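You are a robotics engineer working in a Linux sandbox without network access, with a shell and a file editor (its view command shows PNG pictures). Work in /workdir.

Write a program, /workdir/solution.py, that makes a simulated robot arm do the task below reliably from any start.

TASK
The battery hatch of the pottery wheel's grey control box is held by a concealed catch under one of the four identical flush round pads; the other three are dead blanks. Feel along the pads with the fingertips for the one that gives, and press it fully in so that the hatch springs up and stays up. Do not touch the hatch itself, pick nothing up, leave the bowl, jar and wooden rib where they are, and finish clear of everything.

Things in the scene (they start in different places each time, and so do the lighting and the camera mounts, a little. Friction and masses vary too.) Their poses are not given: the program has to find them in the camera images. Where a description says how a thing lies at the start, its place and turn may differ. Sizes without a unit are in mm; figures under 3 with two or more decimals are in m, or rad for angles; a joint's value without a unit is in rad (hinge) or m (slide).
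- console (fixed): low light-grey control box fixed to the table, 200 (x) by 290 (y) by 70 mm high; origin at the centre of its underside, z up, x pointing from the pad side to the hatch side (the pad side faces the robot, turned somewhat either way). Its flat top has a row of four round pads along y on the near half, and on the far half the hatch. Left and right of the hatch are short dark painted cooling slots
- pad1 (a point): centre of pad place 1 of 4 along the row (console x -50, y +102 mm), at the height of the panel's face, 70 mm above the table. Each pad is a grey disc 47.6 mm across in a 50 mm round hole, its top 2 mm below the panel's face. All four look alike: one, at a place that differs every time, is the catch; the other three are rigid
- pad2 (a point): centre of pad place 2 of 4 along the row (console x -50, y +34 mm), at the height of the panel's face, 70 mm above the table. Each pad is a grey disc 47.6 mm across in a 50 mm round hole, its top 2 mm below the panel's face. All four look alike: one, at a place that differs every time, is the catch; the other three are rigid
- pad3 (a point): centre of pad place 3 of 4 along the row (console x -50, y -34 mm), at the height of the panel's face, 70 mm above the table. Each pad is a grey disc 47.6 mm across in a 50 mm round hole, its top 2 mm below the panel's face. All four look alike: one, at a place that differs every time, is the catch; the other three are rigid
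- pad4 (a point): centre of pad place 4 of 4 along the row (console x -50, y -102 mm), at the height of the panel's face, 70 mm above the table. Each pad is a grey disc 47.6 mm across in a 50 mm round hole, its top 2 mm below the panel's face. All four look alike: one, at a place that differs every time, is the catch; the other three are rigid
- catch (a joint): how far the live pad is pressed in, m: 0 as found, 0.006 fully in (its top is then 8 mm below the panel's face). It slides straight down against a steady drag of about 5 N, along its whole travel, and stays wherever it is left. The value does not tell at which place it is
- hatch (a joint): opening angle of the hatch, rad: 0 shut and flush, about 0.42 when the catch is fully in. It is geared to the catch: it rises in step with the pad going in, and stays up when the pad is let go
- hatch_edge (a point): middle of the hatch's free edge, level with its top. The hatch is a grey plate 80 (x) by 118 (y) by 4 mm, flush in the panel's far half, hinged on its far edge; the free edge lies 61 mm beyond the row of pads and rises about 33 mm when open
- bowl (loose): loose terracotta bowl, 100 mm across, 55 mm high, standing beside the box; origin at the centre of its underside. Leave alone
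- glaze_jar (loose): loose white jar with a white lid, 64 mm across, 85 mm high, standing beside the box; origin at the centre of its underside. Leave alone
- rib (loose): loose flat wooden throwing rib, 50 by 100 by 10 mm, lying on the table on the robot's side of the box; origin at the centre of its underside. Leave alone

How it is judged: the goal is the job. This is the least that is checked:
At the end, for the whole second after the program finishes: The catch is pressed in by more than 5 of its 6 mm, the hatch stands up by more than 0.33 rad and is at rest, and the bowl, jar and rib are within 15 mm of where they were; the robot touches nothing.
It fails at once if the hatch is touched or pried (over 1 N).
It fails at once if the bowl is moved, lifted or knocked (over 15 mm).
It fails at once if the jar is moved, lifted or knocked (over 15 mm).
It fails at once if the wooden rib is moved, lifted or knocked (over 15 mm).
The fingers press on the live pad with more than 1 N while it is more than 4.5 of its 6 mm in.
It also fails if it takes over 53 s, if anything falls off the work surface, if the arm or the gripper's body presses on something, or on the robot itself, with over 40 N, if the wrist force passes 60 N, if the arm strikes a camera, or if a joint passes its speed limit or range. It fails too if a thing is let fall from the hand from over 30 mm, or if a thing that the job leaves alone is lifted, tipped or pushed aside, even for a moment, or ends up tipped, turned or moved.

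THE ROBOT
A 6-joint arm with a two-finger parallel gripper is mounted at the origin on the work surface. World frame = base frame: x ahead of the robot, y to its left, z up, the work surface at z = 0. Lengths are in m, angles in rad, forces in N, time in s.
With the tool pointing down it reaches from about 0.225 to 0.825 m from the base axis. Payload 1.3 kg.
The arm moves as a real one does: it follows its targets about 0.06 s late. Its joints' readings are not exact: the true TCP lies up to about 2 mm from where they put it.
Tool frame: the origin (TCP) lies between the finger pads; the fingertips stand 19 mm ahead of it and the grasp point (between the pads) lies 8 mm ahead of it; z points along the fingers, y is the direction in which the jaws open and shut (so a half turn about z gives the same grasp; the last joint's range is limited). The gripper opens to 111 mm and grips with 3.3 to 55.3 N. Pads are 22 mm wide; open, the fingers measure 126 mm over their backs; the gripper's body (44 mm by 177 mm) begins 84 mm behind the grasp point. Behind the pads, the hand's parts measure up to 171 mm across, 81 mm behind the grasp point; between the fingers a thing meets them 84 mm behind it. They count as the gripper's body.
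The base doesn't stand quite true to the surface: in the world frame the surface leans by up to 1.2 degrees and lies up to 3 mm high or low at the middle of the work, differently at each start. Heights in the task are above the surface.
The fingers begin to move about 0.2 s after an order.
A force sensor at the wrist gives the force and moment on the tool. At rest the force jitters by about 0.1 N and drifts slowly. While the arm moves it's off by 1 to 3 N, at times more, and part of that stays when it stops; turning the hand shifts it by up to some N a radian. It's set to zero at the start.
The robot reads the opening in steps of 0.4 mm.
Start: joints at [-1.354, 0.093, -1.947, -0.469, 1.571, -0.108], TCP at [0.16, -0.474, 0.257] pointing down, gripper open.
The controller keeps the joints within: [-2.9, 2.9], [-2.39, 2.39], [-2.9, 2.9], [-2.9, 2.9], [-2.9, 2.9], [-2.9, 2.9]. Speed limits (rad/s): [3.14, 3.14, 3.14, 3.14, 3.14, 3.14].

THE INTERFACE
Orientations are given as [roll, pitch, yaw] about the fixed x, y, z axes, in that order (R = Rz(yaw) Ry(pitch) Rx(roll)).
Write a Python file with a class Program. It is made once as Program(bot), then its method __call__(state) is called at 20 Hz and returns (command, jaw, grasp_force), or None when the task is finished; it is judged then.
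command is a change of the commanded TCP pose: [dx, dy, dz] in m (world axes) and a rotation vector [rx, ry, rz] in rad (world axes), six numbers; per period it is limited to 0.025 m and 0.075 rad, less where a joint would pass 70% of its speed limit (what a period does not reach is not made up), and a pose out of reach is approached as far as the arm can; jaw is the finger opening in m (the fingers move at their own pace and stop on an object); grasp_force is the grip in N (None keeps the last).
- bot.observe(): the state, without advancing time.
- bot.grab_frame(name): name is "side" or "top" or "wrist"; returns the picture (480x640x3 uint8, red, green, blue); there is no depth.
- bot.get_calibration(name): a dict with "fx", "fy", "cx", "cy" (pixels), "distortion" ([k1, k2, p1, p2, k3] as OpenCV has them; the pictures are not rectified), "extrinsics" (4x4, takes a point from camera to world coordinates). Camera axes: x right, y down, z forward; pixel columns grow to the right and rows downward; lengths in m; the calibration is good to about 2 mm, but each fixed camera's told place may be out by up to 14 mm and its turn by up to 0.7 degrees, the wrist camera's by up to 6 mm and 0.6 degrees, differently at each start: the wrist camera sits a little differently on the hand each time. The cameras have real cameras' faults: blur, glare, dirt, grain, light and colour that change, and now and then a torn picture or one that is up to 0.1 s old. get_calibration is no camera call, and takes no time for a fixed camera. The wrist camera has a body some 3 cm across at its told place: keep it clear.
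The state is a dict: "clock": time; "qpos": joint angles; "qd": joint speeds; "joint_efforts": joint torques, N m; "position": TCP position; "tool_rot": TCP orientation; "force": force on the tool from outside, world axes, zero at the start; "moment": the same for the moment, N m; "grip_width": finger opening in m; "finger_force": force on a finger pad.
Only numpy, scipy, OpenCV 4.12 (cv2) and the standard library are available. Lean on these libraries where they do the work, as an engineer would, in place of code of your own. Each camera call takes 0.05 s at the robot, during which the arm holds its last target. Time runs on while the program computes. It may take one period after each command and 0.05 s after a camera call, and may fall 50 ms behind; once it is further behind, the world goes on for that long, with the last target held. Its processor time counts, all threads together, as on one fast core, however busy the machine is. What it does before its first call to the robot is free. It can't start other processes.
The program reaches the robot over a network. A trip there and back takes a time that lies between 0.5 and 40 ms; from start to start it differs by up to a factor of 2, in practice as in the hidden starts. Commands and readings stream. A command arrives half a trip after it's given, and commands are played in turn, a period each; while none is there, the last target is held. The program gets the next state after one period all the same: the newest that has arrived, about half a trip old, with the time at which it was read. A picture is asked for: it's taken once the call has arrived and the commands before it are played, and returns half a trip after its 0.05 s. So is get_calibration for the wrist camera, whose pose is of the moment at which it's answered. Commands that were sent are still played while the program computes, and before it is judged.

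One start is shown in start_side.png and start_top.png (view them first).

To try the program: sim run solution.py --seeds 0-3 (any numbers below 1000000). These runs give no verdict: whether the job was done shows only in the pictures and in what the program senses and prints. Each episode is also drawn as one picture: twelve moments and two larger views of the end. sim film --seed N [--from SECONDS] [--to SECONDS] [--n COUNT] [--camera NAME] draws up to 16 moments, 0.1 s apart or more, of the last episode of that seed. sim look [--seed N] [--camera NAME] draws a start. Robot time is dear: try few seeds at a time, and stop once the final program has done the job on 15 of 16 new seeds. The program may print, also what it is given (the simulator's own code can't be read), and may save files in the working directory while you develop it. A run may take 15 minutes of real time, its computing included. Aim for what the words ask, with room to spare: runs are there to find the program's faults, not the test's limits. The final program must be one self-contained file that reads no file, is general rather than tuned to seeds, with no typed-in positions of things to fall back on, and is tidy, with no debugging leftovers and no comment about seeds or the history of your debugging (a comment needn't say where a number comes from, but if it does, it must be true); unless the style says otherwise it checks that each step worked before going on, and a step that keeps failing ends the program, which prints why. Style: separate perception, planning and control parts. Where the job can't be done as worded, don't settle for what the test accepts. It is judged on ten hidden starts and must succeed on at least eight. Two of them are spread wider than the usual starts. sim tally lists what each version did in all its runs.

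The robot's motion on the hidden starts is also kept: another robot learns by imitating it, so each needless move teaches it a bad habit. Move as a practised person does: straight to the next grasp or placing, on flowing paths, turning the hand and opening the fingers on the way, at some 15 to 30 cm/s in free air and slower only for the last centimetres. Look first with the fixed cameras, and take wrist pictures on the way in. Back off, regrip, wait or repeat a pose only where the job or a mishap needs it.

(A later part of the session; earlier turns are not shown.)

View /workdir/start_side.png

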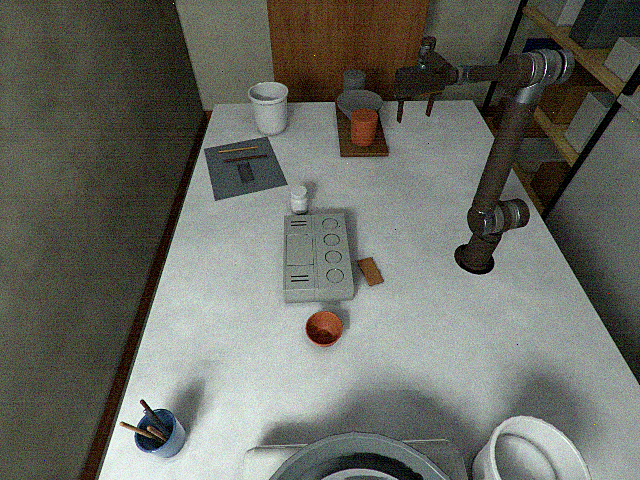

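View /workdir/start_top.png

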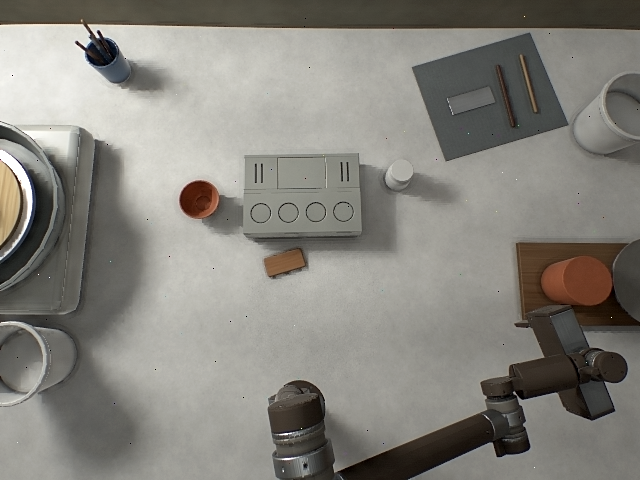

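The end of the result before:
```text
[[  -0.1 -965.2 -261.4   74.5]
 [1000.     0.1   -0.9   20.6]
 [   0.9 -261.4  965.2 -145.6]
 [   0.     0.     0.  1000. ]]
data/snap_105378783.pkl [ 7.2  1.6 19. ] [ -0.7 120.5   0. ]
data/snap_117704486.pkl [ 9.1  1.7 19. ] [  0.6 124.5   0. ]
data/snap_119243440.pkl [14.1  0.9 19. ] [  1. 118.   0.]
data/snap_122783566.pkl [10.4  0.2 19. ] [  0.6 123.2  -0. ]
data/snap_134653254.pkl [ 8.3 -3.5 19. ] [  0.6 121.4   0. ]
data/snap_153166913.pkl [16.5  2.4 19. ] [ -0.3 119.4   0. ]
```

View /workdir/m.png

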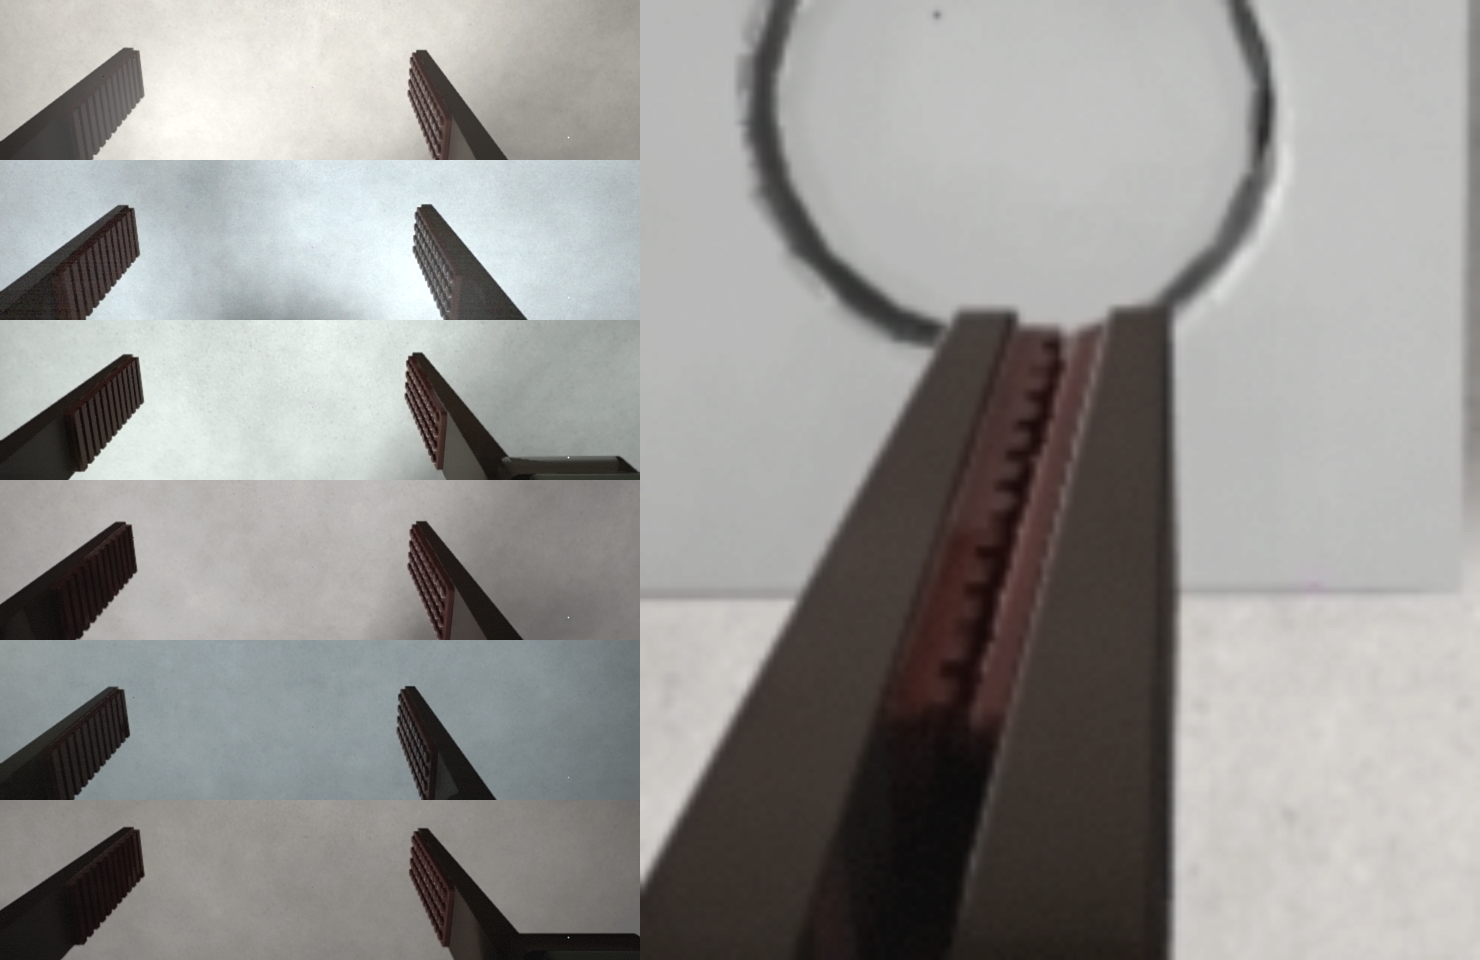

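```bash
cd /workdir; cat > solution.py <<'E'
"""Open the control box's battery hatch by feeling for its concealed catch.

The fixed cameras find the row of pads and the wrist camera refines it on the
way in. The shut fingertips then press pad after pad until one gives. That one
is pushed to its stop, the hand withdraws, and a last look confirms the hatch.
Units are metres, radians, newtons and seconds.
"""
from dataclasses import dataclass

import cv2
import numpy as np
from scipy import ndimage, optimize
from scipy.interpolate import BPoly
from scipy.spatial.transform import Rotation

cv2.setNumThreads(1)

# The control box.
PANEL_HEIGHT = 0.070
PAD_OFFSETS = np.array([-0.102, -0.034, 0.034, 0.102])  # along the row
RING_RADIUS = 0.0244        # the dark gap between a pad and its hole
PAD_RECESS = 0.002
HATCH_EDGE = 0.061          # beyond the row

# The robot.
PERIOD = 0.05
HOME_POSITION = np.array([0.160, -0.474, 0.257])
HOME_YAW = -1.246
REACH = (0.225, 0.825)
TIP_LENGTH = 0.019          # fingertips ahead of the TCP
TIP_HALF_WIDTH = 0.011
TIP_INSET = 0.005           # from a finger's gripping face to its very end
UP = np.array([0.0, 0.0, 1.0])


class TaskFailure(Exception):
    """A step that did not work and is not worth another try."""


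# ---------------------------------------------------------------- perception

PICTURE_TRIES = 3
MIN_RING_CONTRAST = 0.03
MAX_MOUNT_ERROR = 0.012
MAX_CAMERA_DISAGREEMENT = 0.05
WRIST_SEARCH_RADIUS = 0.033  # under half the pad pitch: pads are not mixed up


@dataclass
class Row:
    """The row of pads: its middle on the panel's face, and the box's yaw."""
    centre: np.ndarray
    yaw: float

    @property
    def ahead(self):
        return np.array([np.cos(self.yaw), np.sin(self.yaw), 0.0])

    @property
    def along(self):
        return np.array([-np.sin(self.yaw), np.cos(self.yaw), 0.0])

    @property
    def pads(self):
        return self.centre + np.outer(PAD_OFFSETS, self.along)


class Picture:
    """A grey picture together with its camera's model."""

    def __init__(self, image, calibration):
        self.grey = cv2.cvtColor(image, cv2.COLOR_RGB2GRAY)
        self.matrix = np.array([[calibration["fx"], 0.0, calibration["cx"]],
                                [0.0, calibration["fy"], calibration["cy"]],
                                [0.0, 0.0, 1.0]])
        self.distortion = np.array(calibration["distortion"], float)
        pose = np.array(calibration["extrinsics"], float)
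        self.axes, self.eye = pose[:3, :3], pose[:3, 3]

    def project(self, point):
        local = self.axes.T @ (point - self.eye)
        return cv2.projectPoints(local[None], np.zeros(3), np.zeros(3),
                                 self.matrix, self.distortion)[0].ravel()

    def ray(self, pixel):
        ideal = cv2.undistortPoints(np.array([[pixel]], float),
                                    self.matrix, self.distortion)
        return self.axes @ np.append(ideal.ravel(), 1.0)


class PlanView:
    """A picture resampled on a level plane; rows run along x, columns along y."""

    def __init__(self, picture, centre, half_size, step):
        self.step = step
        self.origin = centre - np.append(half_size, 0.0)
        to_camera = picture.axes.T @ np.column_stack(
            [[0, step, 0], [step, 0, 0], self.origin - picture.eye])
        size = tuple(int(2 * half / step) + 1 for half in half_size[::-1])
        maps = cv2.initUndistortRectifyMap(
            picture.matrix, picture.distortion, np.linalg.inv(to_camera),
            np.eye(3), size, cv2.CV_32FC1)
        grey = cv2.remap(picture.grey.astype(np.float32), *maps, cv2.INTER_LINEAR)
        self.grey = cv2.GaussianBlur(grey, (0, 0), 0.7)
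        # Thin dark lines, as a share of the brightness around them.
        kernel = np.ones((2 * int(0.005 / step) + 1,) * 2, np.uint8)
        ground = cv2.morphologyEx(self.grey, cv2.MORPH_CLOSE, kernel)
        self.lines = np.minimum((ground - self.grey) / (ground + 10), 0.25)

    def sample(self, image, points):
        cells = (points.reshape(-1, 3) - self.origin)[:, :2] / self.step
        return ndimage.map_coordinates(image, cells.T, order=1)

    def ring_contrast(self, width=0.002):
        """How clearly a pad's ring shows around each cell."""
        n = int((RING_RADIUS + 4 * width) / self.step)
        off_ring = np.hypot(*np.mgrid[-n:n + 1, -n:n + 1]) * self.step - RING_RADIUS
        ring = np.exp(-0.5 * (off_ring / width) ** 2)
        disc = off_ring < 4 * width
        return cv2.filter2D(self.lines, -1, ring / ring.sum() - disc / disc.sum())

    def search_row(self, yaws, combine, near=None):
        """The best row on the grid and its contrast, combined over the pads."""
        margin = int(PAD_OFFSETS[-1] / self.step) + 2
        contrast = np.pad(self.ring_contrast(), margin)
        rows, columns = self.lines.shape
        allowed = True
        if near is not None:
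            i, j = np.ogrid[:rows, :columns]
            x, y, _ = near - self.origin
            allowed = np.hypot(i * self.step - x, j * self.step - y) < WRIST_SEARCH_RADIUS
        found = []
        for yaw in yaws:
            shifts = np.rint(Row(np.zeros(3), yaw).pads / self.step).astype(int) + margin
            score = allowed * combine([contrast[i:i + rows, j:j + columns]
                                       for i, j, _ in shifts], axis=0)
            cell = np.unravel_index(score.argmax(), score.shape)
            found.append((Row(self.origin + np.append(cell, 0) * self.step, yaw), score[cell]))
        return max(found, key=lambda item: item[1])

    def fit_row(self, row):
        """Fit the rings to the dark lines: the row and its apparent scale."""
        lines = cv2.GaussianBlur(self.lines, (0, 0), 0.002 / self.step)
        angles = np.linspace(0, 2 * np.pi, 48, endpoint=False)
        ring = RING_RADIUS * np.column_stack([np.cos(angles), np.sin(angles), 0 * angles])

        def unpack(p):  # a unit of each parameter moves the end pads about 1 mm
            centre = row.centre + [p[0] / 1000, p[1] / 1000, 0]
            return Row(centre, row.yaw + p[2] / 100), 1 + p[3] / 100

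        def cost(p):
            trial, scale = unpack(p)
            outline = trial.pads[:, None] + ring - trial.centre
            return -self.sample(lines, trial.centre + scale * outline).mean()

        simplex = np.vstack([np.zeros(4), 2 * np.eye(4)])
        return unpack(optimize.minimize(
            cost, np.zeros(4), method="Nelder-Mead",
            options={"initial_simplex": simplex, "xatol": 0.05, "maxfev": 250}).x)


def find_row(picture):
    """The row as a fixed camera sees it anywhere ahead of the robot, or None."""
    centre = np.array([np.mean(REACH), 0.0, PANEL_HEIGHT])
    view = PlanView(picture, centre, (0.36, 0.52), 0.002)
    row, contrast = view.search_row(np.radians(np.arange(-88, 90, 2)), np.min)
    return view.fit_row(row)[0] if contrast > MIN_RING_CONTRAST else None


def fuse_rows(first, second):
    """The mean of two sightings, or None unless both exist and agree."""
    if (first is None or second is None or abs(first.yaw - second.yaw) > 0.06
            or np.linalg.norm(first.centre - second.centre) > MAX_CAMERA_DISAGREEMENT):
        return None
    return Row((first.centre + second.centre) / 2, (first.yaw + second.yaw) / 2)


def refine_row(picture, rough):
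    """The row in a close wrist picture that shows two pads or more, or None."""
    view = PlanView(picture, rough.centre, (0.17, 0.17), 0.001)
    row, contrast = view.search_row([rough.yaw], np.sum, near=rough.centre)
    if contrast < 2 * MIN_RING_CONTRAST:
        return None
    row, scale = view.fit_row(row)
    if abs(scale - 1) > 0.1 or abs(row.yaw - rough.yaw) > 0.06:
        return None
    # The apparent scale tells how far away the panel really is.
    pads = picture.eye + (row.pads - picture.eye) / scale
    # The nearest pad is seen best, so the blended yaw pivots about it.
    nearest = np.linalg.norm(pads - picture.eye, axis=1).argmin()
    turned = Row(np.zeros(3), (row.yaw + rough.yaw) / 2)
    return Row(pads[nearest] - turned.pads[nearest], turned.yaw)


def find_fingertip(picture, expected):
    """The pixel at the end of the dark finger near an expected point, or None."""
    half = 32
    left, top = np.rint(picture.project(expected)).astype(int) - half
    window = cv2.GaussianBlur(picture.grey[top:top + 2 * half, left:left + 2 * half], (0, 0), 1)
    _, dark = cv2.threshold(window, 0, 1, cv2.THRESH_BINARY_INV | cv2.THRESH_OTSU)
    labels, count = ndimage.label(dark)
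    if count == 0:
        return None
    finger = labels == 1 + np.bincount(labels.ravel())[1:].argmax()
    end = np.argmax(finger.sum(axis=1) > 4)
    if end == 0:
        return None
    return left + np.nonzero(finger[end:end + 4])[1].mean(), top + end - 0.5


def mount_error(picture, state):
    """The wrist camera's true place less its told one, in tool axes, or None.

    It follows from where the camera sees the two open fingertips.
    """
    tool = Rotation.from_euler("xyz", state["tool_rot"])
    side = state["grip_width"] / 2 + TIP_INSET
    tips = state["position"] + tool.apply(
        [[TIP_HALF_WIDTH, y, TIP_LENGTH] for y in (-side, side)])
    pixels = [find_fingertip(picture, tip) for tip in tips]
    if None in pixels:
        return None
    rays = tool.inv().apply([picture.ray(pixel) for pixel in pixels])
    rays /= rays[:, 2:]
    seen = rays * 2 * side / np.linalg.norm(rays[1] - rays[0])
    errors = tool.inv().apply(tips - picture.eye) - seen
    if np.abs(errors).max() > MAX_MOUNT_ERROR or np.ptp(errors, axis=0).max() > 0.003:
        return None
    return errors.mean(axis=0)


def hatch_is_up(picture, row):
    """Whether the dark battery bay shows where the shut hatch's edge would lie."""
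    view = PlanView(picture, row.centre + HATCH_EDGE * row.ahead, (0.07, 0.07), 0.001)

    def strip(start, stop):
        x, y = np.meshgrid(np.linspace(start, stop, 8), np.linspace(-0.04, 0.04, 40))
        return view.sample(view.grey, row.centre + np.outer(HATCH_EDGE + x, row.ahead)
                           + np.outer(y, row.along))

    panel = np.median(strip(-0.028, -0.014))
    return np.mean(strip(0.003, 0.013) < 0.7 * panel) > 0.4


# ------------------------------------------------------------------ planning

CRUISE_SPEED = 0.28
ACCELERATION = 0.6
LOOK_SPEED = 0.03           # as the hand passes the point of the wrist picture
FEEL_SPEED = 0.018
LOOK_HEIGHT = 0.050         # fingertips above the pad
FIRST_GAP = 0.007           # feeling starts this far above a pad that was only seen
NEXT_GAP = 0.004            # ... or this far above the level of the last one felt
HOP_HEIGHT = 0.022
RETREAT_HEIGHT = 0.10
RETREAT_BACK = 0.05


def pointing_down(yaw):
    return Rotation.from_euler("xyz", [np.pi, 0.0, yaw])


def touch_point(row, index):
    """The TCP's place with the fingertips on an unpressed pad."""
    return row.pads[index] + (TIP_LENGTH - PAD_RECESS) * UP


def probing_order(row, position):
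    """The pads in turn, from the end nearer to the hand."""
    distances = np.linalg.norm(row.pads - position, axis=1)
    order = list(range(len(PAD_OFFSETS)))
    return order if distances[0] <= distances[-1] else order[::-1]


def timed_curve(controls, start_speed=0.0, end_speed=0.0):
    """One waypoint a period along a Bezier curve, easing in and out."""
    points = BPoly(np.array(controls)[:, None], [0, 1])(np.linspace(0, 1, 400))
    steps = np.linalg.norm(np.diff(points, axis=0), axis=1)
    length = np.append(0, np.cumsum(steps))
    speed = np.sqrt(np.minimum(start_speed ** 2 + 2 * ACCELERATION * length,
                               end_speed ** 2 + 2 * ACCELERATION * (length[-1] - length)))
    speed = np.minimum(speed, CRUISE_SPEED)
    times = np.append(0, np.cumsum(2 * steps / (speed[1:] + speed[:-1])))
    ticks = np.linspace(0, times[-1], int(np.ceil(times[-1] / PERIOD)) + 1)[1:]
    return np.column_stack([np.interp(ticks, times, axis) for axis in points.T])


def approach_path(start, goal):
    """Across the table at height, curving down onto the goal."""
    above = np.append(goal[:2], max(start[2] - 0.03, goal[2] + 0.01))
    return timed_curve([start, above, (above + goal) / 2, goal], end_speed=LOOK_SPEED)


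def descent_path(start, goal):
    """Down to the goal, making the sideways correction early."""
    drop = (start[2] - goal[2]) * UP
    return timed_curve([start, goal + 0.7 * drop, goal + 0.4 * drop, goal],
                       LOOK_SPEED, FEEL_SPEED)


def hop_path(start, goal):
    """An arch straight up out of one hole and straight down towards the next."""
    rise = np.append(start[:2], goal[2] + HOP_HEIGHT)
    fall = goal + HOP_HEIGHT * UP
    return timed_curve([start, rise, rise, fall, fall, goal], end_speed=FEEL_SPEED)


def retreat_path(start, row):
    """Up out of the hole and back from the hatch, to where it can be seen."""
    top = start + RETREAT_HEIGHT * UP
    return timed_curve([start, (start + top) / 2, (start + 3 * top) / 4,
                        top - RETREAT_BACK * row.ahead])


# ------------------------------------------------------------------- control

GRIP_FORCE = 20.0
PRESS_SPEED = 0.010
TOUCH_FORCE = 2.2
STOP_FORCE = 10.0           # twice the catch's drag
COLLISION_FORCE = 20.0
MAX_FEEL_DEPTH = 0.030
MIN_GIVE = 0.0038           # the catch travels 6 mm, a blank not at all
PASSES = 2


class Arm:
    """Motion primitives: generators that yield one command a period."""

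    def __init__(self, state):
        self.state = state
        self.free_force = np.zeros(3)
        # The arm is still settling at the start: its target is the home pose.
        self.target, self.yaw = HOME_POSITION, HOME_YAW
        if np.linalg.norm(state["position"] - HOME_POSITION) > 0.025:
            self.target, self.yaw = np.array(state["position"]), state["tool_rot"][2]

    @property
    def load(self):
        return self.state["force"] - self.free_force

    def step(self, point, turn=0.0):
        command = np.append(point - self.target, turn * UP)
        self.target, self.yaw = point, self.yaw + turn
        return command, 0.0, GRIP_FORCE

    def follow(self, path, yaw=None):
        """Move through free air, turning on the way, and re-zero the force."""
        turn = 0.0 if yaw is None else yaw - self.yaw
        progress = (1 - np.cos(np.linspace(0, np.pi, len(path) + 1))) / 2
        limit = np.linalg.norm(self.load) + COLLISION_FORCE
        forces = []
        for point, share in zip(path, np.diff(progress)):
            yield self.step(point, share * turn)
            load = np.linalg.norm(self.load)
            if load > limit:
                raise TaskFailure("the hand met something on its way")
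            limit = min(limit, load + COLLISION_FORCE)
            forces.append(self.state["force"])
        self.free_force = np.median(forces[-9:], axis=0)

    def press(self):
        """Push down to a firm stop; return its height and the travel under load."""
        floor = self.target[2] - MAX_FEEL_DEPTH
        touch_height, firm_readings = None, 0
        while self.target[2] > floor:
            force, height = self.load[2], self.state["position"][2]
            if force < TOUCH_FORCE:
                touch_height = None
            elif touch_height is None:
                touch_height = height
            firm_readings = firm_readings + 1 if force > STOP_FORCE else 0
            if firm_readings == 2:
                return height, touch_height - height
            speed = FEEL_SPEED if touch_height is None else PRESS_SPEED
            yield self.step(self.target - (0.0 if firm_readings else speed) * PERIOD * UP)
        raise TaskFailure("the fingertips found no pad where one was seen")

    def lift_clear(self):
        for point in timed_curve([self.target, self.target + LOOK_HEIGHT * UP]):
            yield self.step(point)


class Program:
    """Runs the steps of the job and checks each before the next."""

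    def __init__(self, bot):
        self.bot = bot
        self.arm = None
        self.mount_error = np.zeros(3)
        self.commands = self.run()

    def __call__(self, state):
        if self.arm is None:
            self.arm = Arm(state)
        self.arm.state = state
        return next(self.commands, None)

    def run(self):
        try:
            yield from self.open_hatch()
            print("Done: the catch is at its stop and the hatch is up.")
        except TaskFailure as failure:
            print(f"Giving up: {failure}.")
            if self.arm.target[2] < PANEL_HEIGHT + LOOK_HEIGHT:
                yield from self.arm.lift_clear()

    def open_hatch(self):
        arm = self.arm
        row = self.locate_row()
        self.calibrate_wrist()
        for _ in range(PASSES):
            order = probing_order(row, arm.target)
            look_point = touch_point(row, order[0]) + LOOK_HEIGHT * UP
            yield from arm.follow(approach_path(arm.target, look_point), row.yaw)
            row = self.inspect_row(row)
            gave = yield from self.feel_along(row, order)
            yield from arm.follow(retreat_path(arm.target, row))
            if any(hatch_is_up(self.look("wrist"), row) for _ in range(PICTURE_TRIES)):
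                return
        raise TaskFailure("a pad gave but the hatch is not seen up" if gave
                          else "no pad gave and the hatch is not seen up")

    def feel_along(self, row, order):
        """Press the pads in turn until one gives; return whether one did."""
        arm = self.arm
        level = None        # the TCP's height on the last pad felt
        for index in order:
            point = touch_point(row, index)
            if level is None:
                path = descent_path(arm.target, point + FIRST_GAP * UP)
            else:
                path = hop_path(arm.target, np.append(point[:2], level + NEXT_GAP))
            yield from arm.follow(path)
            height, travel = yield from arm.press()
            # A step between neighbours also shows that one of them has gone in.
            if travel > MIN_GIVE or (level is not None and abs(level - height) > MIN_GIVE):
                return True
            level = height
        return False

    def look(self, camera):
        picture = Picture(self.bot.grab_frame(camera), self.bot.get_calibration(camera))
        if camera == "wrist":
            picture.eye = picture.eye + pointing_down(self.arm.yaw).apply(self.mount_error)
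        return picture

    def locate_row(self):
        """The row as both fixed cameras see it or, failing that, as one does."""
        single = None
        for _ in range(PICTURE_TRIES):
            top, side = find_row(self.look("top")), find_row(self.look("side"))
            row = fuse_rows(top, side)
            if row is not None:
                return row
            single = top or single or side
        if single is None:
            raise TaskFailure("the fixed cameras do not show the row of pads")
        return single

    def calibrate_wrist(self):
        for _ in range(PICTURE_TRIES):
            error = mount_error(self.look("wrist"), self.bot.observe())
            if error is not None:
                self.mount_error = error
                return
        print("The fingertips do not show clearly: using the wrist camera's told place.")

    def inspect_row(self, rough):
        for _ in range(PICTURE_TRIES):
            row = refine_row(self.look("wrist"), rough)
            if row is not None:
                return row
        raise TaskFailure("the wrist camera does not show the pads")
E
cat > tail.txt <<'E'


# ---- logging wrapper (development only)
import pickle, time
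np.set_printoptions(precision=1, suppress=True)
def _w(name):
    f=globals()[name]
    def g(*a):
        r=f(*a)
        print(name, (r.centre*1000, round(float(np.degrees(r.yaw)),2)) if isinstance(r,Row) else r*1000 if isinstance(r,np.ndarray) else r)
        return r
    globals()[name]=g
for _n in('find_row','refine_row','mount_error','hatch_is_up'):_w(_n)
_press=Arm.press
def _p(s):
    t=s.state['clock'];z=s.target[2];r=yield from _press(s);print('press t=%.2f-%.2f from %.1f stop %.1f travel %.1f base %.1f'%(t,s.state['clock'],z*1e3,r[0]*1e3,r[1]*1e3,s.free_force[2]));return r
Arm.press=_p
class _Bot:
    def __init__(s,b):s.b=b;s.pics=[]
    def observe(s):return s.b.observe()
    def grab_frame(s,n):s.i=s.b.grab_frame(n);return s.i
    def get_calibration(s,n):c=s.b.get_calibration(n);s.pics.append((n,s.i,c,s.b.observe()));return c
_P=Program
class Program(_P):
    def __init__(s,bot):super().__init__(_Bot(bot));s.log=[]
    def __call__(s,st):
        c=super().__call__(st);s.log.append((st,s.arm.target))
        if c is None:
            k=int(s.bot.pics[0][1].sum());print('log',k,'t',st['clock']);pickle.dump((s.log,s.bot.pics),open(f'data/run_{k}.pkl','wb'))
        return c
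E
cat solution.py tail.txt > dev.py
cat >> dev.py <<'E'
_q=Arm.press;_B=[]
_i=_Bot.__init__
def _ii(s,b):_i(s,b);_B.append(s)
_Bot.__init__=_ii
def _pp(s):
    r=yield from _q(s);_B[-1].grab_frame('wrist');_B[-1].get_calibration('wrist');return r
Arm.press=_pp
E
sim run dev.py --seeds 4-6
```

```text
seed 4: ran (9.73 s)
  peaks (forces smoothed over 0.04 s; joint_speed as a share of its limit): {'wrist_N': 21.32, 'joint_speed': 0.2}
  printed:
    find_row (array([565.8,  -8.2,  70. ]), -37.99)
    find_row (array([576.4,  -2.6,  70. ]), -37.06)
    mount_error [-1.1 -0.4 -4.9]
    refine_row (array([575.6,  -9.7,  64.9]), -37.71)
    press t=3.38-3.67 from 88.9 stop 88.7 travel 0.1 base -0.2
    press t=4.61-5.21 from 92.7 stop 87.9 travel 0.1 base -0.8
    press t=6.14-7.24 from 91.9 stop 81.1 travel 5.7 base 0.1
    hatch_is_up True
    Done: the catch is at its stop and the hatch is up.
    log 119243440 t 8.2833
seed 5: ran (6.8 s)
  peaks (forces smoothed over 0.04 s; joint_speed as a share of its limit): {'wrist_N': 16.25, 'joint_speed': 0.26}
  printed:
    find_row (array([476.1, 121.8,  70. ]), -6.31)
    find_row (array([476.7, 124.2,  70. ]), -5.41)
    mount_error [-4.6 -2.1 -2.6]
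    refine_row (array([477.4, 122.5,  65.9]), -5.94)
    press t=3.49-4.39 from 89.9 stop 80.6 travel 5.9 base 0.2
    hatch_is_up True
    Done: the catch is at its stop and the hatch is up.
    log 153166913 t 5.3917
seed 6: ran (9.68 s)
  peaks (forces smoothed over 0.04 s; joint_speed as a share of its limit): {'wrist_N': 23.02, 'joint_speed': 0.24}
  printed:
    find_row (array([478. ,  62.2,  70. ]), -0.73)
    find_row (array([483.2,  72.2,  70. ]), -1.31)
    mount_error [ 0.3 -2.2  3.9]
    refine_row (array([481. ,  62.1,  65.7]), -1.26)
    press t=3.48-3.83 from 89.7 stop 88.5 travel 0.1 base 1.1
    press t=4.76-5.26 from 92.5 stop 88.8 travel 0.1 base 0.7
    press t=6.19-7.19 from 92.8 stop 82.9 travel 6.0 base 0.7
    hatch_is_up True
    Done: the catch is at its stop and the hatch is up.
    log 117704486 t 8.2333
seed 4 drawn, picture: /workdir/pics/film_10_4.png
seed 5 drawn, picture: /workdir/pics/film_10_5.png
seed 6 drawn, picture: /workdir/pics/film_10_6.png
3 run
```

```bash
cd /workdir; cat > pl2.py <<'E'
import pickle,numpy as np,cv2,sys
np.set_printoptions(precision=1,suppress=True,linewidth=200)
I=[]
for k in(119243440,153166913,117704486):
    log,pics=pickle.load(open(f'data/run_{k}.pkl','rb'))
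    print([(p[0],round(p[3]['clock'],2),round(float(p[3]['position'][2])*1e3,1)) for p in pics])
    P=[p[1][...,::-1] for p in pics[3:]];I.append(np.hstack([P[0],P[1],P[-2],P[-1]]))
    if k==119243440:
        for s,p in log[36:100]:print(f"{s['clock']:.2f}",p*1000,s['position']*1000,s['force'])
cv2.imwrite('m.png',cv2.resize(np.vstack(I),None,fx=.75,fy=.75))
E
python3 pl2.py
```

View /workdir/m.png

```text
[('top', 0.07, 246.4), ('side', 0.17, 248.0), ('wrist', 0.29, 247.5), ('wrist', 2.88, 139.2), ('wrist', 3.81, 88.6), ('wrist', 5.34, 87.9), ('wrist', 7.38, 81.1), ('wrist', 8.42, 174.6)]
2.09 [ 457.2 -143.8  206.2] [ 426.  -170.8  214.7] [ 0.2 -0.6  0.5]
2.14 [ 466.1 -133.9  202.3] [ 435.  -160.8  211.8] [-0.2  2.4 -0.1]
2.19 [ 474.9 -124.2  197.7] [ 444.  -150.9  208.7] [ 0.5 -0.4  0.1]
2.24 [ 483.4 -114.7  192.4] [ 453.  -141.1  205.2] [ 0.  -0.6 -0.5]
2.29 [ 491.5 -105.7  186. ] [ 461.9 -131.4  201.3] [ 0.6  1.  -0.4]
2.34 [498.4 -98.1 178.7] [ 470.7 -121.8  196.8] [ 0.6  0.2 -0.6]
2.39 [503.4 -92.5 170.7] [ 479.3 -112.4  191.6] [ 1.  -0.5 -1.2]
2.44 [506.6 -88.9 162.4] [ 487.5 -103.1  185.3] [ 1.1 -0.4  0.2]
2.49 [508.2 -87.2 154.6] [494.7 -93.5 178.1] [ 0.8 -1.2 -0.1]
2.54 [508.8 -86.5 148.1] [500.3 -84.4 170.1] [-0.2  0.2 -0.5]
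2.59 [508.9 -86.4 142.9] [504.9 -79.3 163. ] [ 0.6  2.1 -1.6]
2.64 [509.  -86.3 139.2] [508.  -80.6 157.4] [ 1.1 -0.4  1.1]
2.69 [509.  -86.3 137. ] [508.8 -81.1 151.2] [ 1.1 -0.1 -0.4]
2.74 [509.6 -86.9 134.9] [508.4 -81.5 145.6] [ 0.3  0.5 -1.1]
2.92 [510.4 -87.7 131.4] [508.9 -84.  139.4] [1.1 0.4 0.2]
2.98 [511.4 -88.6 126.4] [509.2 -84.4 139. ] [ 0.4  0.9 -0.2]
3.02 [512.3 -89.5 119.9] [510.2 -84.8 136.9] [ 0.2 -0.1 -0.2]
3.08 [512.9 -90.  111.8] [511.2 -85.3 133.1] [ 0.6  0.1 -0.4]
3.12 [513.1 -90.3 104.3] [512.2 -86.  127.7] [0.7 1.2 0.7]
3.17 [513.2 -90.4  98.2] [513.  -87.1 120.7] [ 1.1 -0.2  0.9]
3.23 [513.2 -90.4  93.6] [513.2 -88.  112.6] [ 2.2  0.4 -0.8]
3.27 [513.2 -90.4  90.5] [512.7 -88.6 104.5] [ 2.1 -0.1 -0.9]
3.33 [513.2 -90.4  88.9] [512.3 -89.3  98.1] [ 1.8 -0.5 -0.2]
3.38 [513.2 -90.4  88. ] [512.3 -90.1  93.6] [ 1.7  0.7 -0.7]
3.42 [513.2 -90.4  87.1] [512.2 -90.9  90.6] [ 2.3 -0.5 -1.4]
3.48 [513.2 -90.4  86.2] [512.2 -91.9  89.1] [ 1.  -1.1 -1.1]
3.52 [513.2 -90.4  85.3] [512.5 -91.6  88.9] [-0.8 -0.1  0.3]
3.58 [513.2 -90.4  84.8] [512.9 -91.5  88.7] [-3.8  1.1  6.9]
3.62 [513.2 -90.4  84.8] [512.9 -91.4  88.7] [-8.6  2.3 12.9]
3.67 [513.2 -90.4  85.5] [512.9 -91.4  88.7] [-11.2   2.5  16.2]
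3.86 [513.2 -90.4  87.7] [512.9 -91.4  88.6] [-11.8   2.5  17.1]
3.91 [513.3 -90.3  91.3] [512.9 -91.4  88.6] [-11.8   2.5  16.9]
3.96 [513.5 -90.   96.4] [512.9 -91.4  88.6] [-11.7   2.5  17. ]
4.01 [514.7 -88.5 102.6] [512.8 -91.4  88.8] [-0.9 -0.4  5.3]
4.06 [518.1 -84.1 108.1] [511.3 -91.1  88.9] [ 1.3 -0.5 -1.3]
4.11 [523.5 -77.1 111.3] [508.4 -89.5  90. ] [-0.4  0.1 -3. ]
4.16 [530.1 -68.6 112.7] [509.5 -88.   95.1] [-0.9 -1.8 -1.2]
4.21 [537.2 -59.4 113. ] [514.  -85.7 101.3] [ 0.7 -1.  -0.2]
4.26 [543.5 -51.2 112.3] [520.1 -79.1 105.2] [ 1.2 -0.8 -2. ]
4.31 [548.8 -44.4 110.5] [526.1 -70.5 108.1] [-0.7 -0.7 -2.5]
4.36 [552.7 -39.3 107. ] [534.4 -61.5 110.8] [ 1.3  0.5 -0.8]
4.41 [554.4 -37.1 101.8] [541.3 -51.5 110.8] [ 0.6 -1.   0.7]
4.46 [554.8 -36.6  97.3] [546.5 -43.2 108.9] [ 0.8 -0.7 -0.8]
4.51 [554.8 -36.6  94.3] [550.1 -35.1 105.3] [ 2.3  0.7 -0.4]
4.56 [554.8 -36.6  92.7] [551.6 -31.5 100.2] [ 1.   2.6 -1.9]
4.61 [554.8 -36.6  91.8] [551.9 -34.2  95.5] [ 1.1  0.2 -1.8]
4.66 [554.8 -36.6  90.9] [552.8 -38.   93.5] [ 1.9  0.3 -1.5]
4.71 [554.8 -36.6  90. ] [553.7 -40.4  92.8] [ 1.2 -0.3 -0.8]
4.76 [554.8 -36.6  89.1] [553.9 -41.4  92.1] [ 0.7 -2.8  0. ]
4.81 [554.8 -36.6  88.2] [554.8 -37.5  91.6] [ 1.  -0.9  0.4]
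4.86 [554.8 -36.6  87.3] [555.3 -36.1  91.1] [1.1 0.5 0.4]
4.91 [554.8 -36.6  86.4] [555.5 -36.   90.4] [ 0.8 -0.  -0.8]
4.96 [554.8 -36.6  85.5] [555.8 -35.2  89.7] [ 0.2  0.1 -0.6]
5.01 [554.8 -36.6  84.6] [556.3 -34.1  89.1] [ 0.3  0.3 -0.9]
5.06 [554.8 -36.6  83.7] [556.6 -33.8  88.3] [ 0.7  0.8 -1. ]
5.11 [554.8 -36.6  83.2] [556.6 -34.1  88. ] [-2.   0.6  3.3]
5.16 [554.8 -36.6  83.2] [556.6 -34.   87.9] [-5.9  1.3  9.9]
5.21 [554.8 -36.6  83.9] [556.6 -34.   87.9] [-8.   1.7 12.8]
5.39 [554.8 -36.6  86.1] [556.6 -34.   87.9] [-9.   1.6 13.9]
5.44 [554.9 -36.5  89.7] [556.6 -34.   87.9] [-8.9  1.7 13.8]
5.49 [555.1 -36.2  94.8] [556.6 -34.   87.9] [-8.7  1.6 13.9]
5.54 [556.2 -34.8 101.1] [556.5 -34.   88. ] [0.  0.3 5.3]
5.59 [559.5 -30.6 106.9] [554.9 -34.   88.1] [3.3 0.9 0.5]
5.64 [564.9 -23.6 110.3] [551.1 -34.7  88.6] [ 0.1  1.  -1.9]
[('top', 0.07, 246.8), ('side', 0.14, 247.3), ('wrist', 0.24, 245.9), ('wrist', 2.99, 139.6), ('wrist', 4.49, 80.6), ('wrist', 5.49, 176.9)]
[('top', 0.07, 249.8), ('side', 0.17, 250.1), ('wrist', 0.29, 249.8), ('wrist', 2.98, 140.3), ('wrist', 3.96, 88.5), ('wrist', 5.39, 88.8), ('wrist', 7.33, 82.9), ('wrist', 8.37, 178.5)]
```

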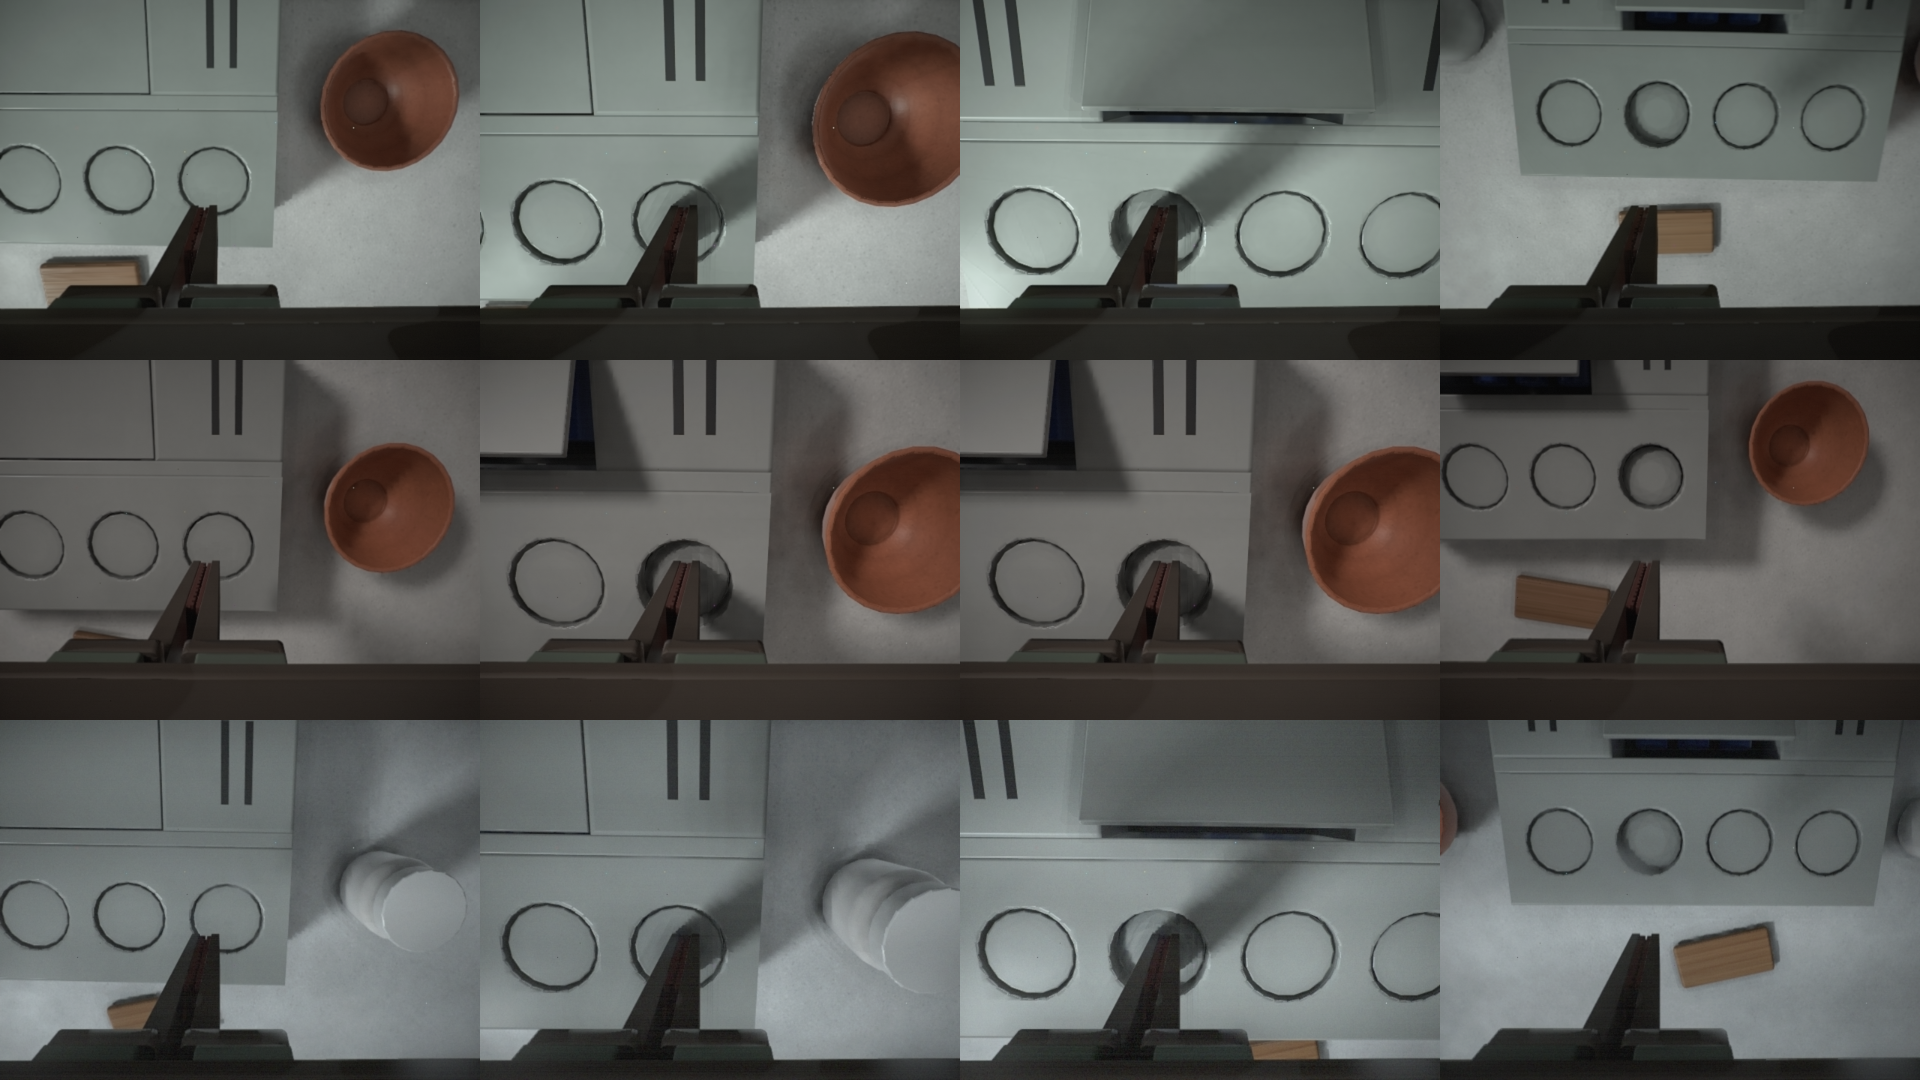

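```bash
cd /workdir; cat > ed.py <<'E'
s=open('solution.py').read()
def rep(a,b):
    global s
    assert s.count(a)==1,a
    s=s.replace(a,b)
a=s.index('def timed_curve');b=s.index('def approach_path')
s=s[:a]+'''def timed_curve(controls, end_speed=0.0):
    """One waypoint a period along a Bezier curve, easing in and out."""
    points = BPoly(np.array(controls)[:, None], [0, 1])(np.linspace(0, 1, 400))
    length = np.append(0, np.cumsum(np.linalg.norm(np.diff(points, axis=0), axis=1)))
    # Smoothing carries the motion on for half its window, so brake that much sooner.
    run = np.linspace(0, length[-1] - end_speed * PERIOD * (SMOOTHING - 1) / 2, 400)
    speed = np.sqrt(np.minimum(2 * ACCELERATION * run,
                               end_speed ** 2 + 2 * ACCELERATION * (run[-1] - run)))
    speed = np.minimum(speed, CRUISE_SPEED)
    times = np.append(0, np.cumsum(2 * np.diff(run) / (speed[1:] + speed[:-1])))
    ticks = np.linspace(0, times[-1], int(np.ceil(times[-1] / PERIOD)) + 1)[1:]
    progress = np.concatenate([np.zeros(SMOOTHING - 1), np.interp(ticks, times, run),
                               run[-1] + end_speed * PERIOD * np.arange(1, SMOOTHING)])
    window = np.full(SMOOTHING, 1 / SMOOTHING)
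    return np.column_stack([np.convolve(np.interp(progress, length, axis), window, "valid")
                            for axis in points.T])


'''+s[b:]
rep('''goal + 0.4 * drop, goal],
                       LOOK_SPEED, FEEL_SPEED)''','''goal + 0.4 * drop, goal],
                       LOOK_SPEED, FEEL_SPEED)''')
rep('def timed_curve(controls, end_speed=0.0)','def timed_curve(controls, start_speed=0.0, end_speed=0.0)')
rep('''    # Smoothing carries the motion on for half its window, so brake that much sooner.
    run = np.linspace(0, length[-1] - end_speed * PERIOD * (SMOOTHING - 1) / 2, 400)
    speed = np.sqrt(np.minimum(2 * ACCELERATION * run,
''','''    # Smoothing draws each end out by half its window; leave room for that.
    overhang = PERIOD * np.arange(1, SMOOTHING)
    run = np.linspace(start_speed * overhang[-1] / 2,
                      length[-1] - end_speed * overhang[-1] / 2, 400)
    speed = np.sqrt(np.minimum(start_speed ** 2 + 2 * ACCELERATION * (run - run[0]),
''')
a=s.index('    ticks = np.linspace');b=s.index('def approach_path')
s=s[:a]+'''    ticks = np.linspace(0, times[-1], int(np.ceil(times[-1] / PERIOD)) + 1)
    progress = np.concatenate([run[0] - start_speed * overhang[::-1],
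                               np.interp(ticks, times, run), run[-1] + end_speed * overhang])
    waypoints = make_interp_spline(length, points, k=1)(progress)
    return sliding_window_view(waypoints, SMOOTHING, axis=0).mean(axis=-1)[1:]


'''+s[b:]
rep('from scipy import ndimage','from numpy.lib.stride_tricks import sliding_window_view\nfrom scipy import ndimage')
rep('import BPoly','import BPoly, make_interp_spline')
rep('ACCELERATION = 0.6\n','ACCELERATION = 0.7\nSMOOTHING = 7               # periods; about one swing of the arm, which keeps it from swaying\nLIFT_SPEED = 0.03           # off a pad\n')
rep('LOOK_SPEED = 0.03 ','LOOK_SPEED = 0.02 ')
rep('NEXT_GAP = 0.004','NEXT_GAP = 0.003')
rep('FIRST_GAP = 0.007','FIRST_GAP = 0.006')
rep('HOP_HEIGHT = 0.022','HOP_HEIGHT = 0.025')
rep('RETREAT_HEIGHT = 0.10','RETREAT_HEIGHT = 0.11')
rep('RETREAT_BACK = 0.05','RETREAT_BACK = 0.04')
rep('fall, fall, goal], end_speed=FEEL_SPEED)','fall, fall, goal], LIFT_SPEED, FEEL_SPEED)')
rep('top - RETREAT_BACK * row.ahead])','top - RETREAT_BACK * row.ahead], LIFT_SPEED)')
rep('PANEL_HEIGHT = 0.070\n','PAD_HEIGHT = 0.068          # the pads\' tops above the table\n')
rep('PAD_RECESS = 0.002\n','')
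rep('(TIP_LENGTH - PAD_RECESS)','TIP_LENGTH')
rep("its middle on the panel's face","its middle, level with their tops")
s=s.replace('PANEL_HEIGHT','PAD_HEIGHT')
rep('''        picture = Picture(self.bot.grab_frame(camera), self.bot.get_calibration(camera))
''','''        # Asked first, the wrist camera's pose is closest in time to its picture.
        calibration = self.bot.get_calibration(camera)
        picture = Picture(self.bot.grab_frame(camera), calibration)
''')
rep('''            error = mount_error(self.look("wrist"), self.bot.observe())
''','''            calibration, state = self.bot.get_calibration("wrist"), self.bot.observe()
            error = mount_error(Picture(self.bot.grab_frame("wrist"), calibration), state)
''')
rep('''        self.grey = cv2.GaussianBlur(grey, (0, 0), 0.7)
''','''        self.grey = cv2.GaussianBlur(grey, (0, 0), 0.7)
        self.in_view = cv2.remap(np.ones_like(picture.grey), *maps, cv2.INTER_NEAREST)
''')
a=s.index('        return view.sample(view.grey, row.centre + np.outer');b=s.index('# ------------------------------------------------------------------ planning')
s=s[:a]+'''        return row.centre + np.outer(HATCH_EDGE + x, row.ahead) + np.outer(y, row.along)

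    panel, bay = strip(-0.028, -0.014), strip(0.002, 0.012)
    dark = view.sample(view.grey, bay) < 0.65 * np.median(view.sample(view.grey, panel))
    return np.mean(dark * view.sample(view.in_view, bay)) > 0.4


'''+s[b:]
a=s.index('    def follow');b=s.index('    def press')
s=s[:a]+'''    def follow(self, path, yaw=None, landing=False):
        """Move through free air, turning on the way, and re-zero the force.

        A landing ends early if the pad is met sooner than planned.
        """
        turn = 0.0 if yaw is None else yaw - self.yaw
        progress = (1 - np.cos(np.linspace(0, np.pi, len(path) + 1))) / 2
        limit = np.linalg.norm(self.load) + COLLISION_FORCE
        forces = []
        for point, share in zip(path, np.diff(progress)):
            yield self.step(point, share * turn)
            forces.append(self.state["force"])
            over_goal = np.linalg.norm((point - path[-1])[:2]) < 0.003
            if landing and over_goal and self.load[2] > EARLY_TOUCH_FORCE:
                break
            load = np.linalg.norm(self.load)
            if load > limit:
                raise TaskFailure("the hand met something on its way")
            limit = min(limit, load + COLLISION_FORCE)
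        self.free_force = np.median(forces[-9:], axis=0)

'''+s[b:]
rep('TOUCH_FORCE = 2.2\n','TOUCH_FORCE = 2.2\nEARLY_TOUCH_FORCE = 7.0     # above the sensor\'s error in fast motion\n')
rep('arm.follow(path)\n','arm.follow(path, landing=True)\n')
open('solution.py','w').write(s)
E
python3 ed.py && cat solution.py tail.txt > dev.py && sim run dev.py --seeds 7-10
```

```text
seed 7: stopped at 0.00 s: the program stopped with an error, or used up its computing time (0.0 s)
  peaks (forces smoothed over 0.04 s; joint_speed as a share of its limit): {'wrist_N': 0.0, 'joint_speed': 0.0}
  printed:
    Traceback (most recent call last):
      File "/workdir/dev.py", line 520, in __call__
        c=super().__call__(st);s.log.append((st,s.arm.target))
      File "/workdir/dev.py", line 413, in __call__
        return next(self.commands, None)
      File "/workdir/dev.py", line 417, in run
        yield from self.open_hatch()
      File "/workdir/dev.py", line 426, in open_hatch
        row = self.locate_row()
      File "/workdir/dev.py", line 470, in locate_row
        top, side = find_row(self.look("top")), find_row(self.look("side"))
                             ~~~~~~~~~^^^^^^^
      File "/workdir/dev.py", line 460, in look
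        calibration = self.bot.get_calibration(camera)
      File "/workdir/dev.py", line 515, in get_calibration
        def get_calibration(s,n):c=s.b.get_calibration(n);s.pics.append((n,s.i,c,s.b.observe()));return c
                                                                           ^^^
    AttributeError: '_Bot' object has no attribute 'i'
seed 8: stopped at 0.00 s: the program stopped with an error, or used up its computing time (0.0 s)
  peaks (forces smoothed over 0.04 s; joint_speed as a share of its limit): {'wrist_N': 0.0, 'joint_speed': 0.0}
  printed:
    Traceback (most recent call last):
      File "/workdir/dev.py", line 520, in __call__
        c=super().__call__(st);s.log.append((st,s.arm.target))
      File "/workdir/dev.py", line 413, in __call__
        return next(self.commands, None)
      File "/workdir/dev.py", line 417, in run
        yield from self.open_hatch()
      File "/workdir/dev.py", line 426, in open_hatch
        row = self.locate_row()
      File "/workdir/dev.py", line 470, in locate_row
        top, side = find_row(self.look("top")), find_row(self.look("side"))
                             ~~~~~~~~~^^^^^^^
      File "/workdir/dev.py", line 460, in look
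        calibration = self.bot.get_calibration(camera)
      File "/workdir/dev.py", line 515, in get_calibration
        def get_calibration(s,n):c=s.b.get_calibration(n);s.pics.append((n,s.i,c,s.b.observe()));return c
                                                                           ^^^
    AttributeError: '_Bot' object has no attribute 'i'
seed 9: stopped at 0.00 s: the program stopped with an error, or used up its computing time (0.0 s)
  peaks (forces smoothed over 0.04 s; joint_speed as a share of its limit): {'wrist_N': 0.0, 'joint_speed': 0.0}
  printed:
    Traceback (most recent call last):
      File "/workdir/dev.py", line 520, in __call__
        c=super().__call__(st);s.log.append((st,s.arm.target))
      File "/workdir/dev.py", line 413, in __call__
        return next(self.commands, None)
      File "/workdir/dev.py", line 417, in run
        yield from self.open_hatch()
      File "/workdir/dev.py", line 426, in open_hatch
        row = self.locate_row()
      File "/workdir/dev.py", line 470, in locate_row
        top, side = find_row(self.look("top")), find_row(self.look("side"))
                             ~~~~~~~~~^^^^^^^
      File "/workdir/dev.py", line 460, in look
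        calibration = self.bot.get_calibration(camera)
      File "/workdir/dev.py", line 515, in get_calibration
        def get_calibration(s,n):c=s.b.get_calibration(n);s.pics.append((n,s.i,c,s.b.observe()));return c
                                                                           ^^^
    AttributeError: '_Bot' object has no attribute 'i'
seed 10: stopped at 0.00 s: the program stopped with an error, or used up its computing time (0.0 s)
  peaks (forces smoothed over 0.04 s; joint_speed as a share of its limit): {'wrist_N': 0.0, 'joint_speed': 0.0}
  printed:
    Traceback (most recent call last):
      File "/workdir/dev.py", line 520, in __call__
        c=super().__call__(st);s.log.append((st,s.arm.target))
      File "/workdir/dev.py", line 413, in __call__
        return next(self.commands, None)
      File "/workdir/dev.py", line 417, in run
        yield from self.open_hatch()
      File "/workdir/dev.py", line 426, in open_hatch
        row = self.locate_row()
      File "/workdir/dev.py", line 470, in locate_row
        top, side = find_row(self.look("top")), find_row(self.look("side"))
                             ~~~~~~~~~^^^^^^^
      File "/workdir/dev.py", line 460, in look
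        calibration = self.bot.get_calibration(camera)
      File "/workdir/dev.py", line 515, in get_calibration
        def get_calibration(s,n):c=s.b.get_calibration(n);s.pics.append((n,s.i,c,s.b.observe()));return c
                                                                           ^^^
    AttributeError: '_Bot' object has no attribute 'i'
4 run
```

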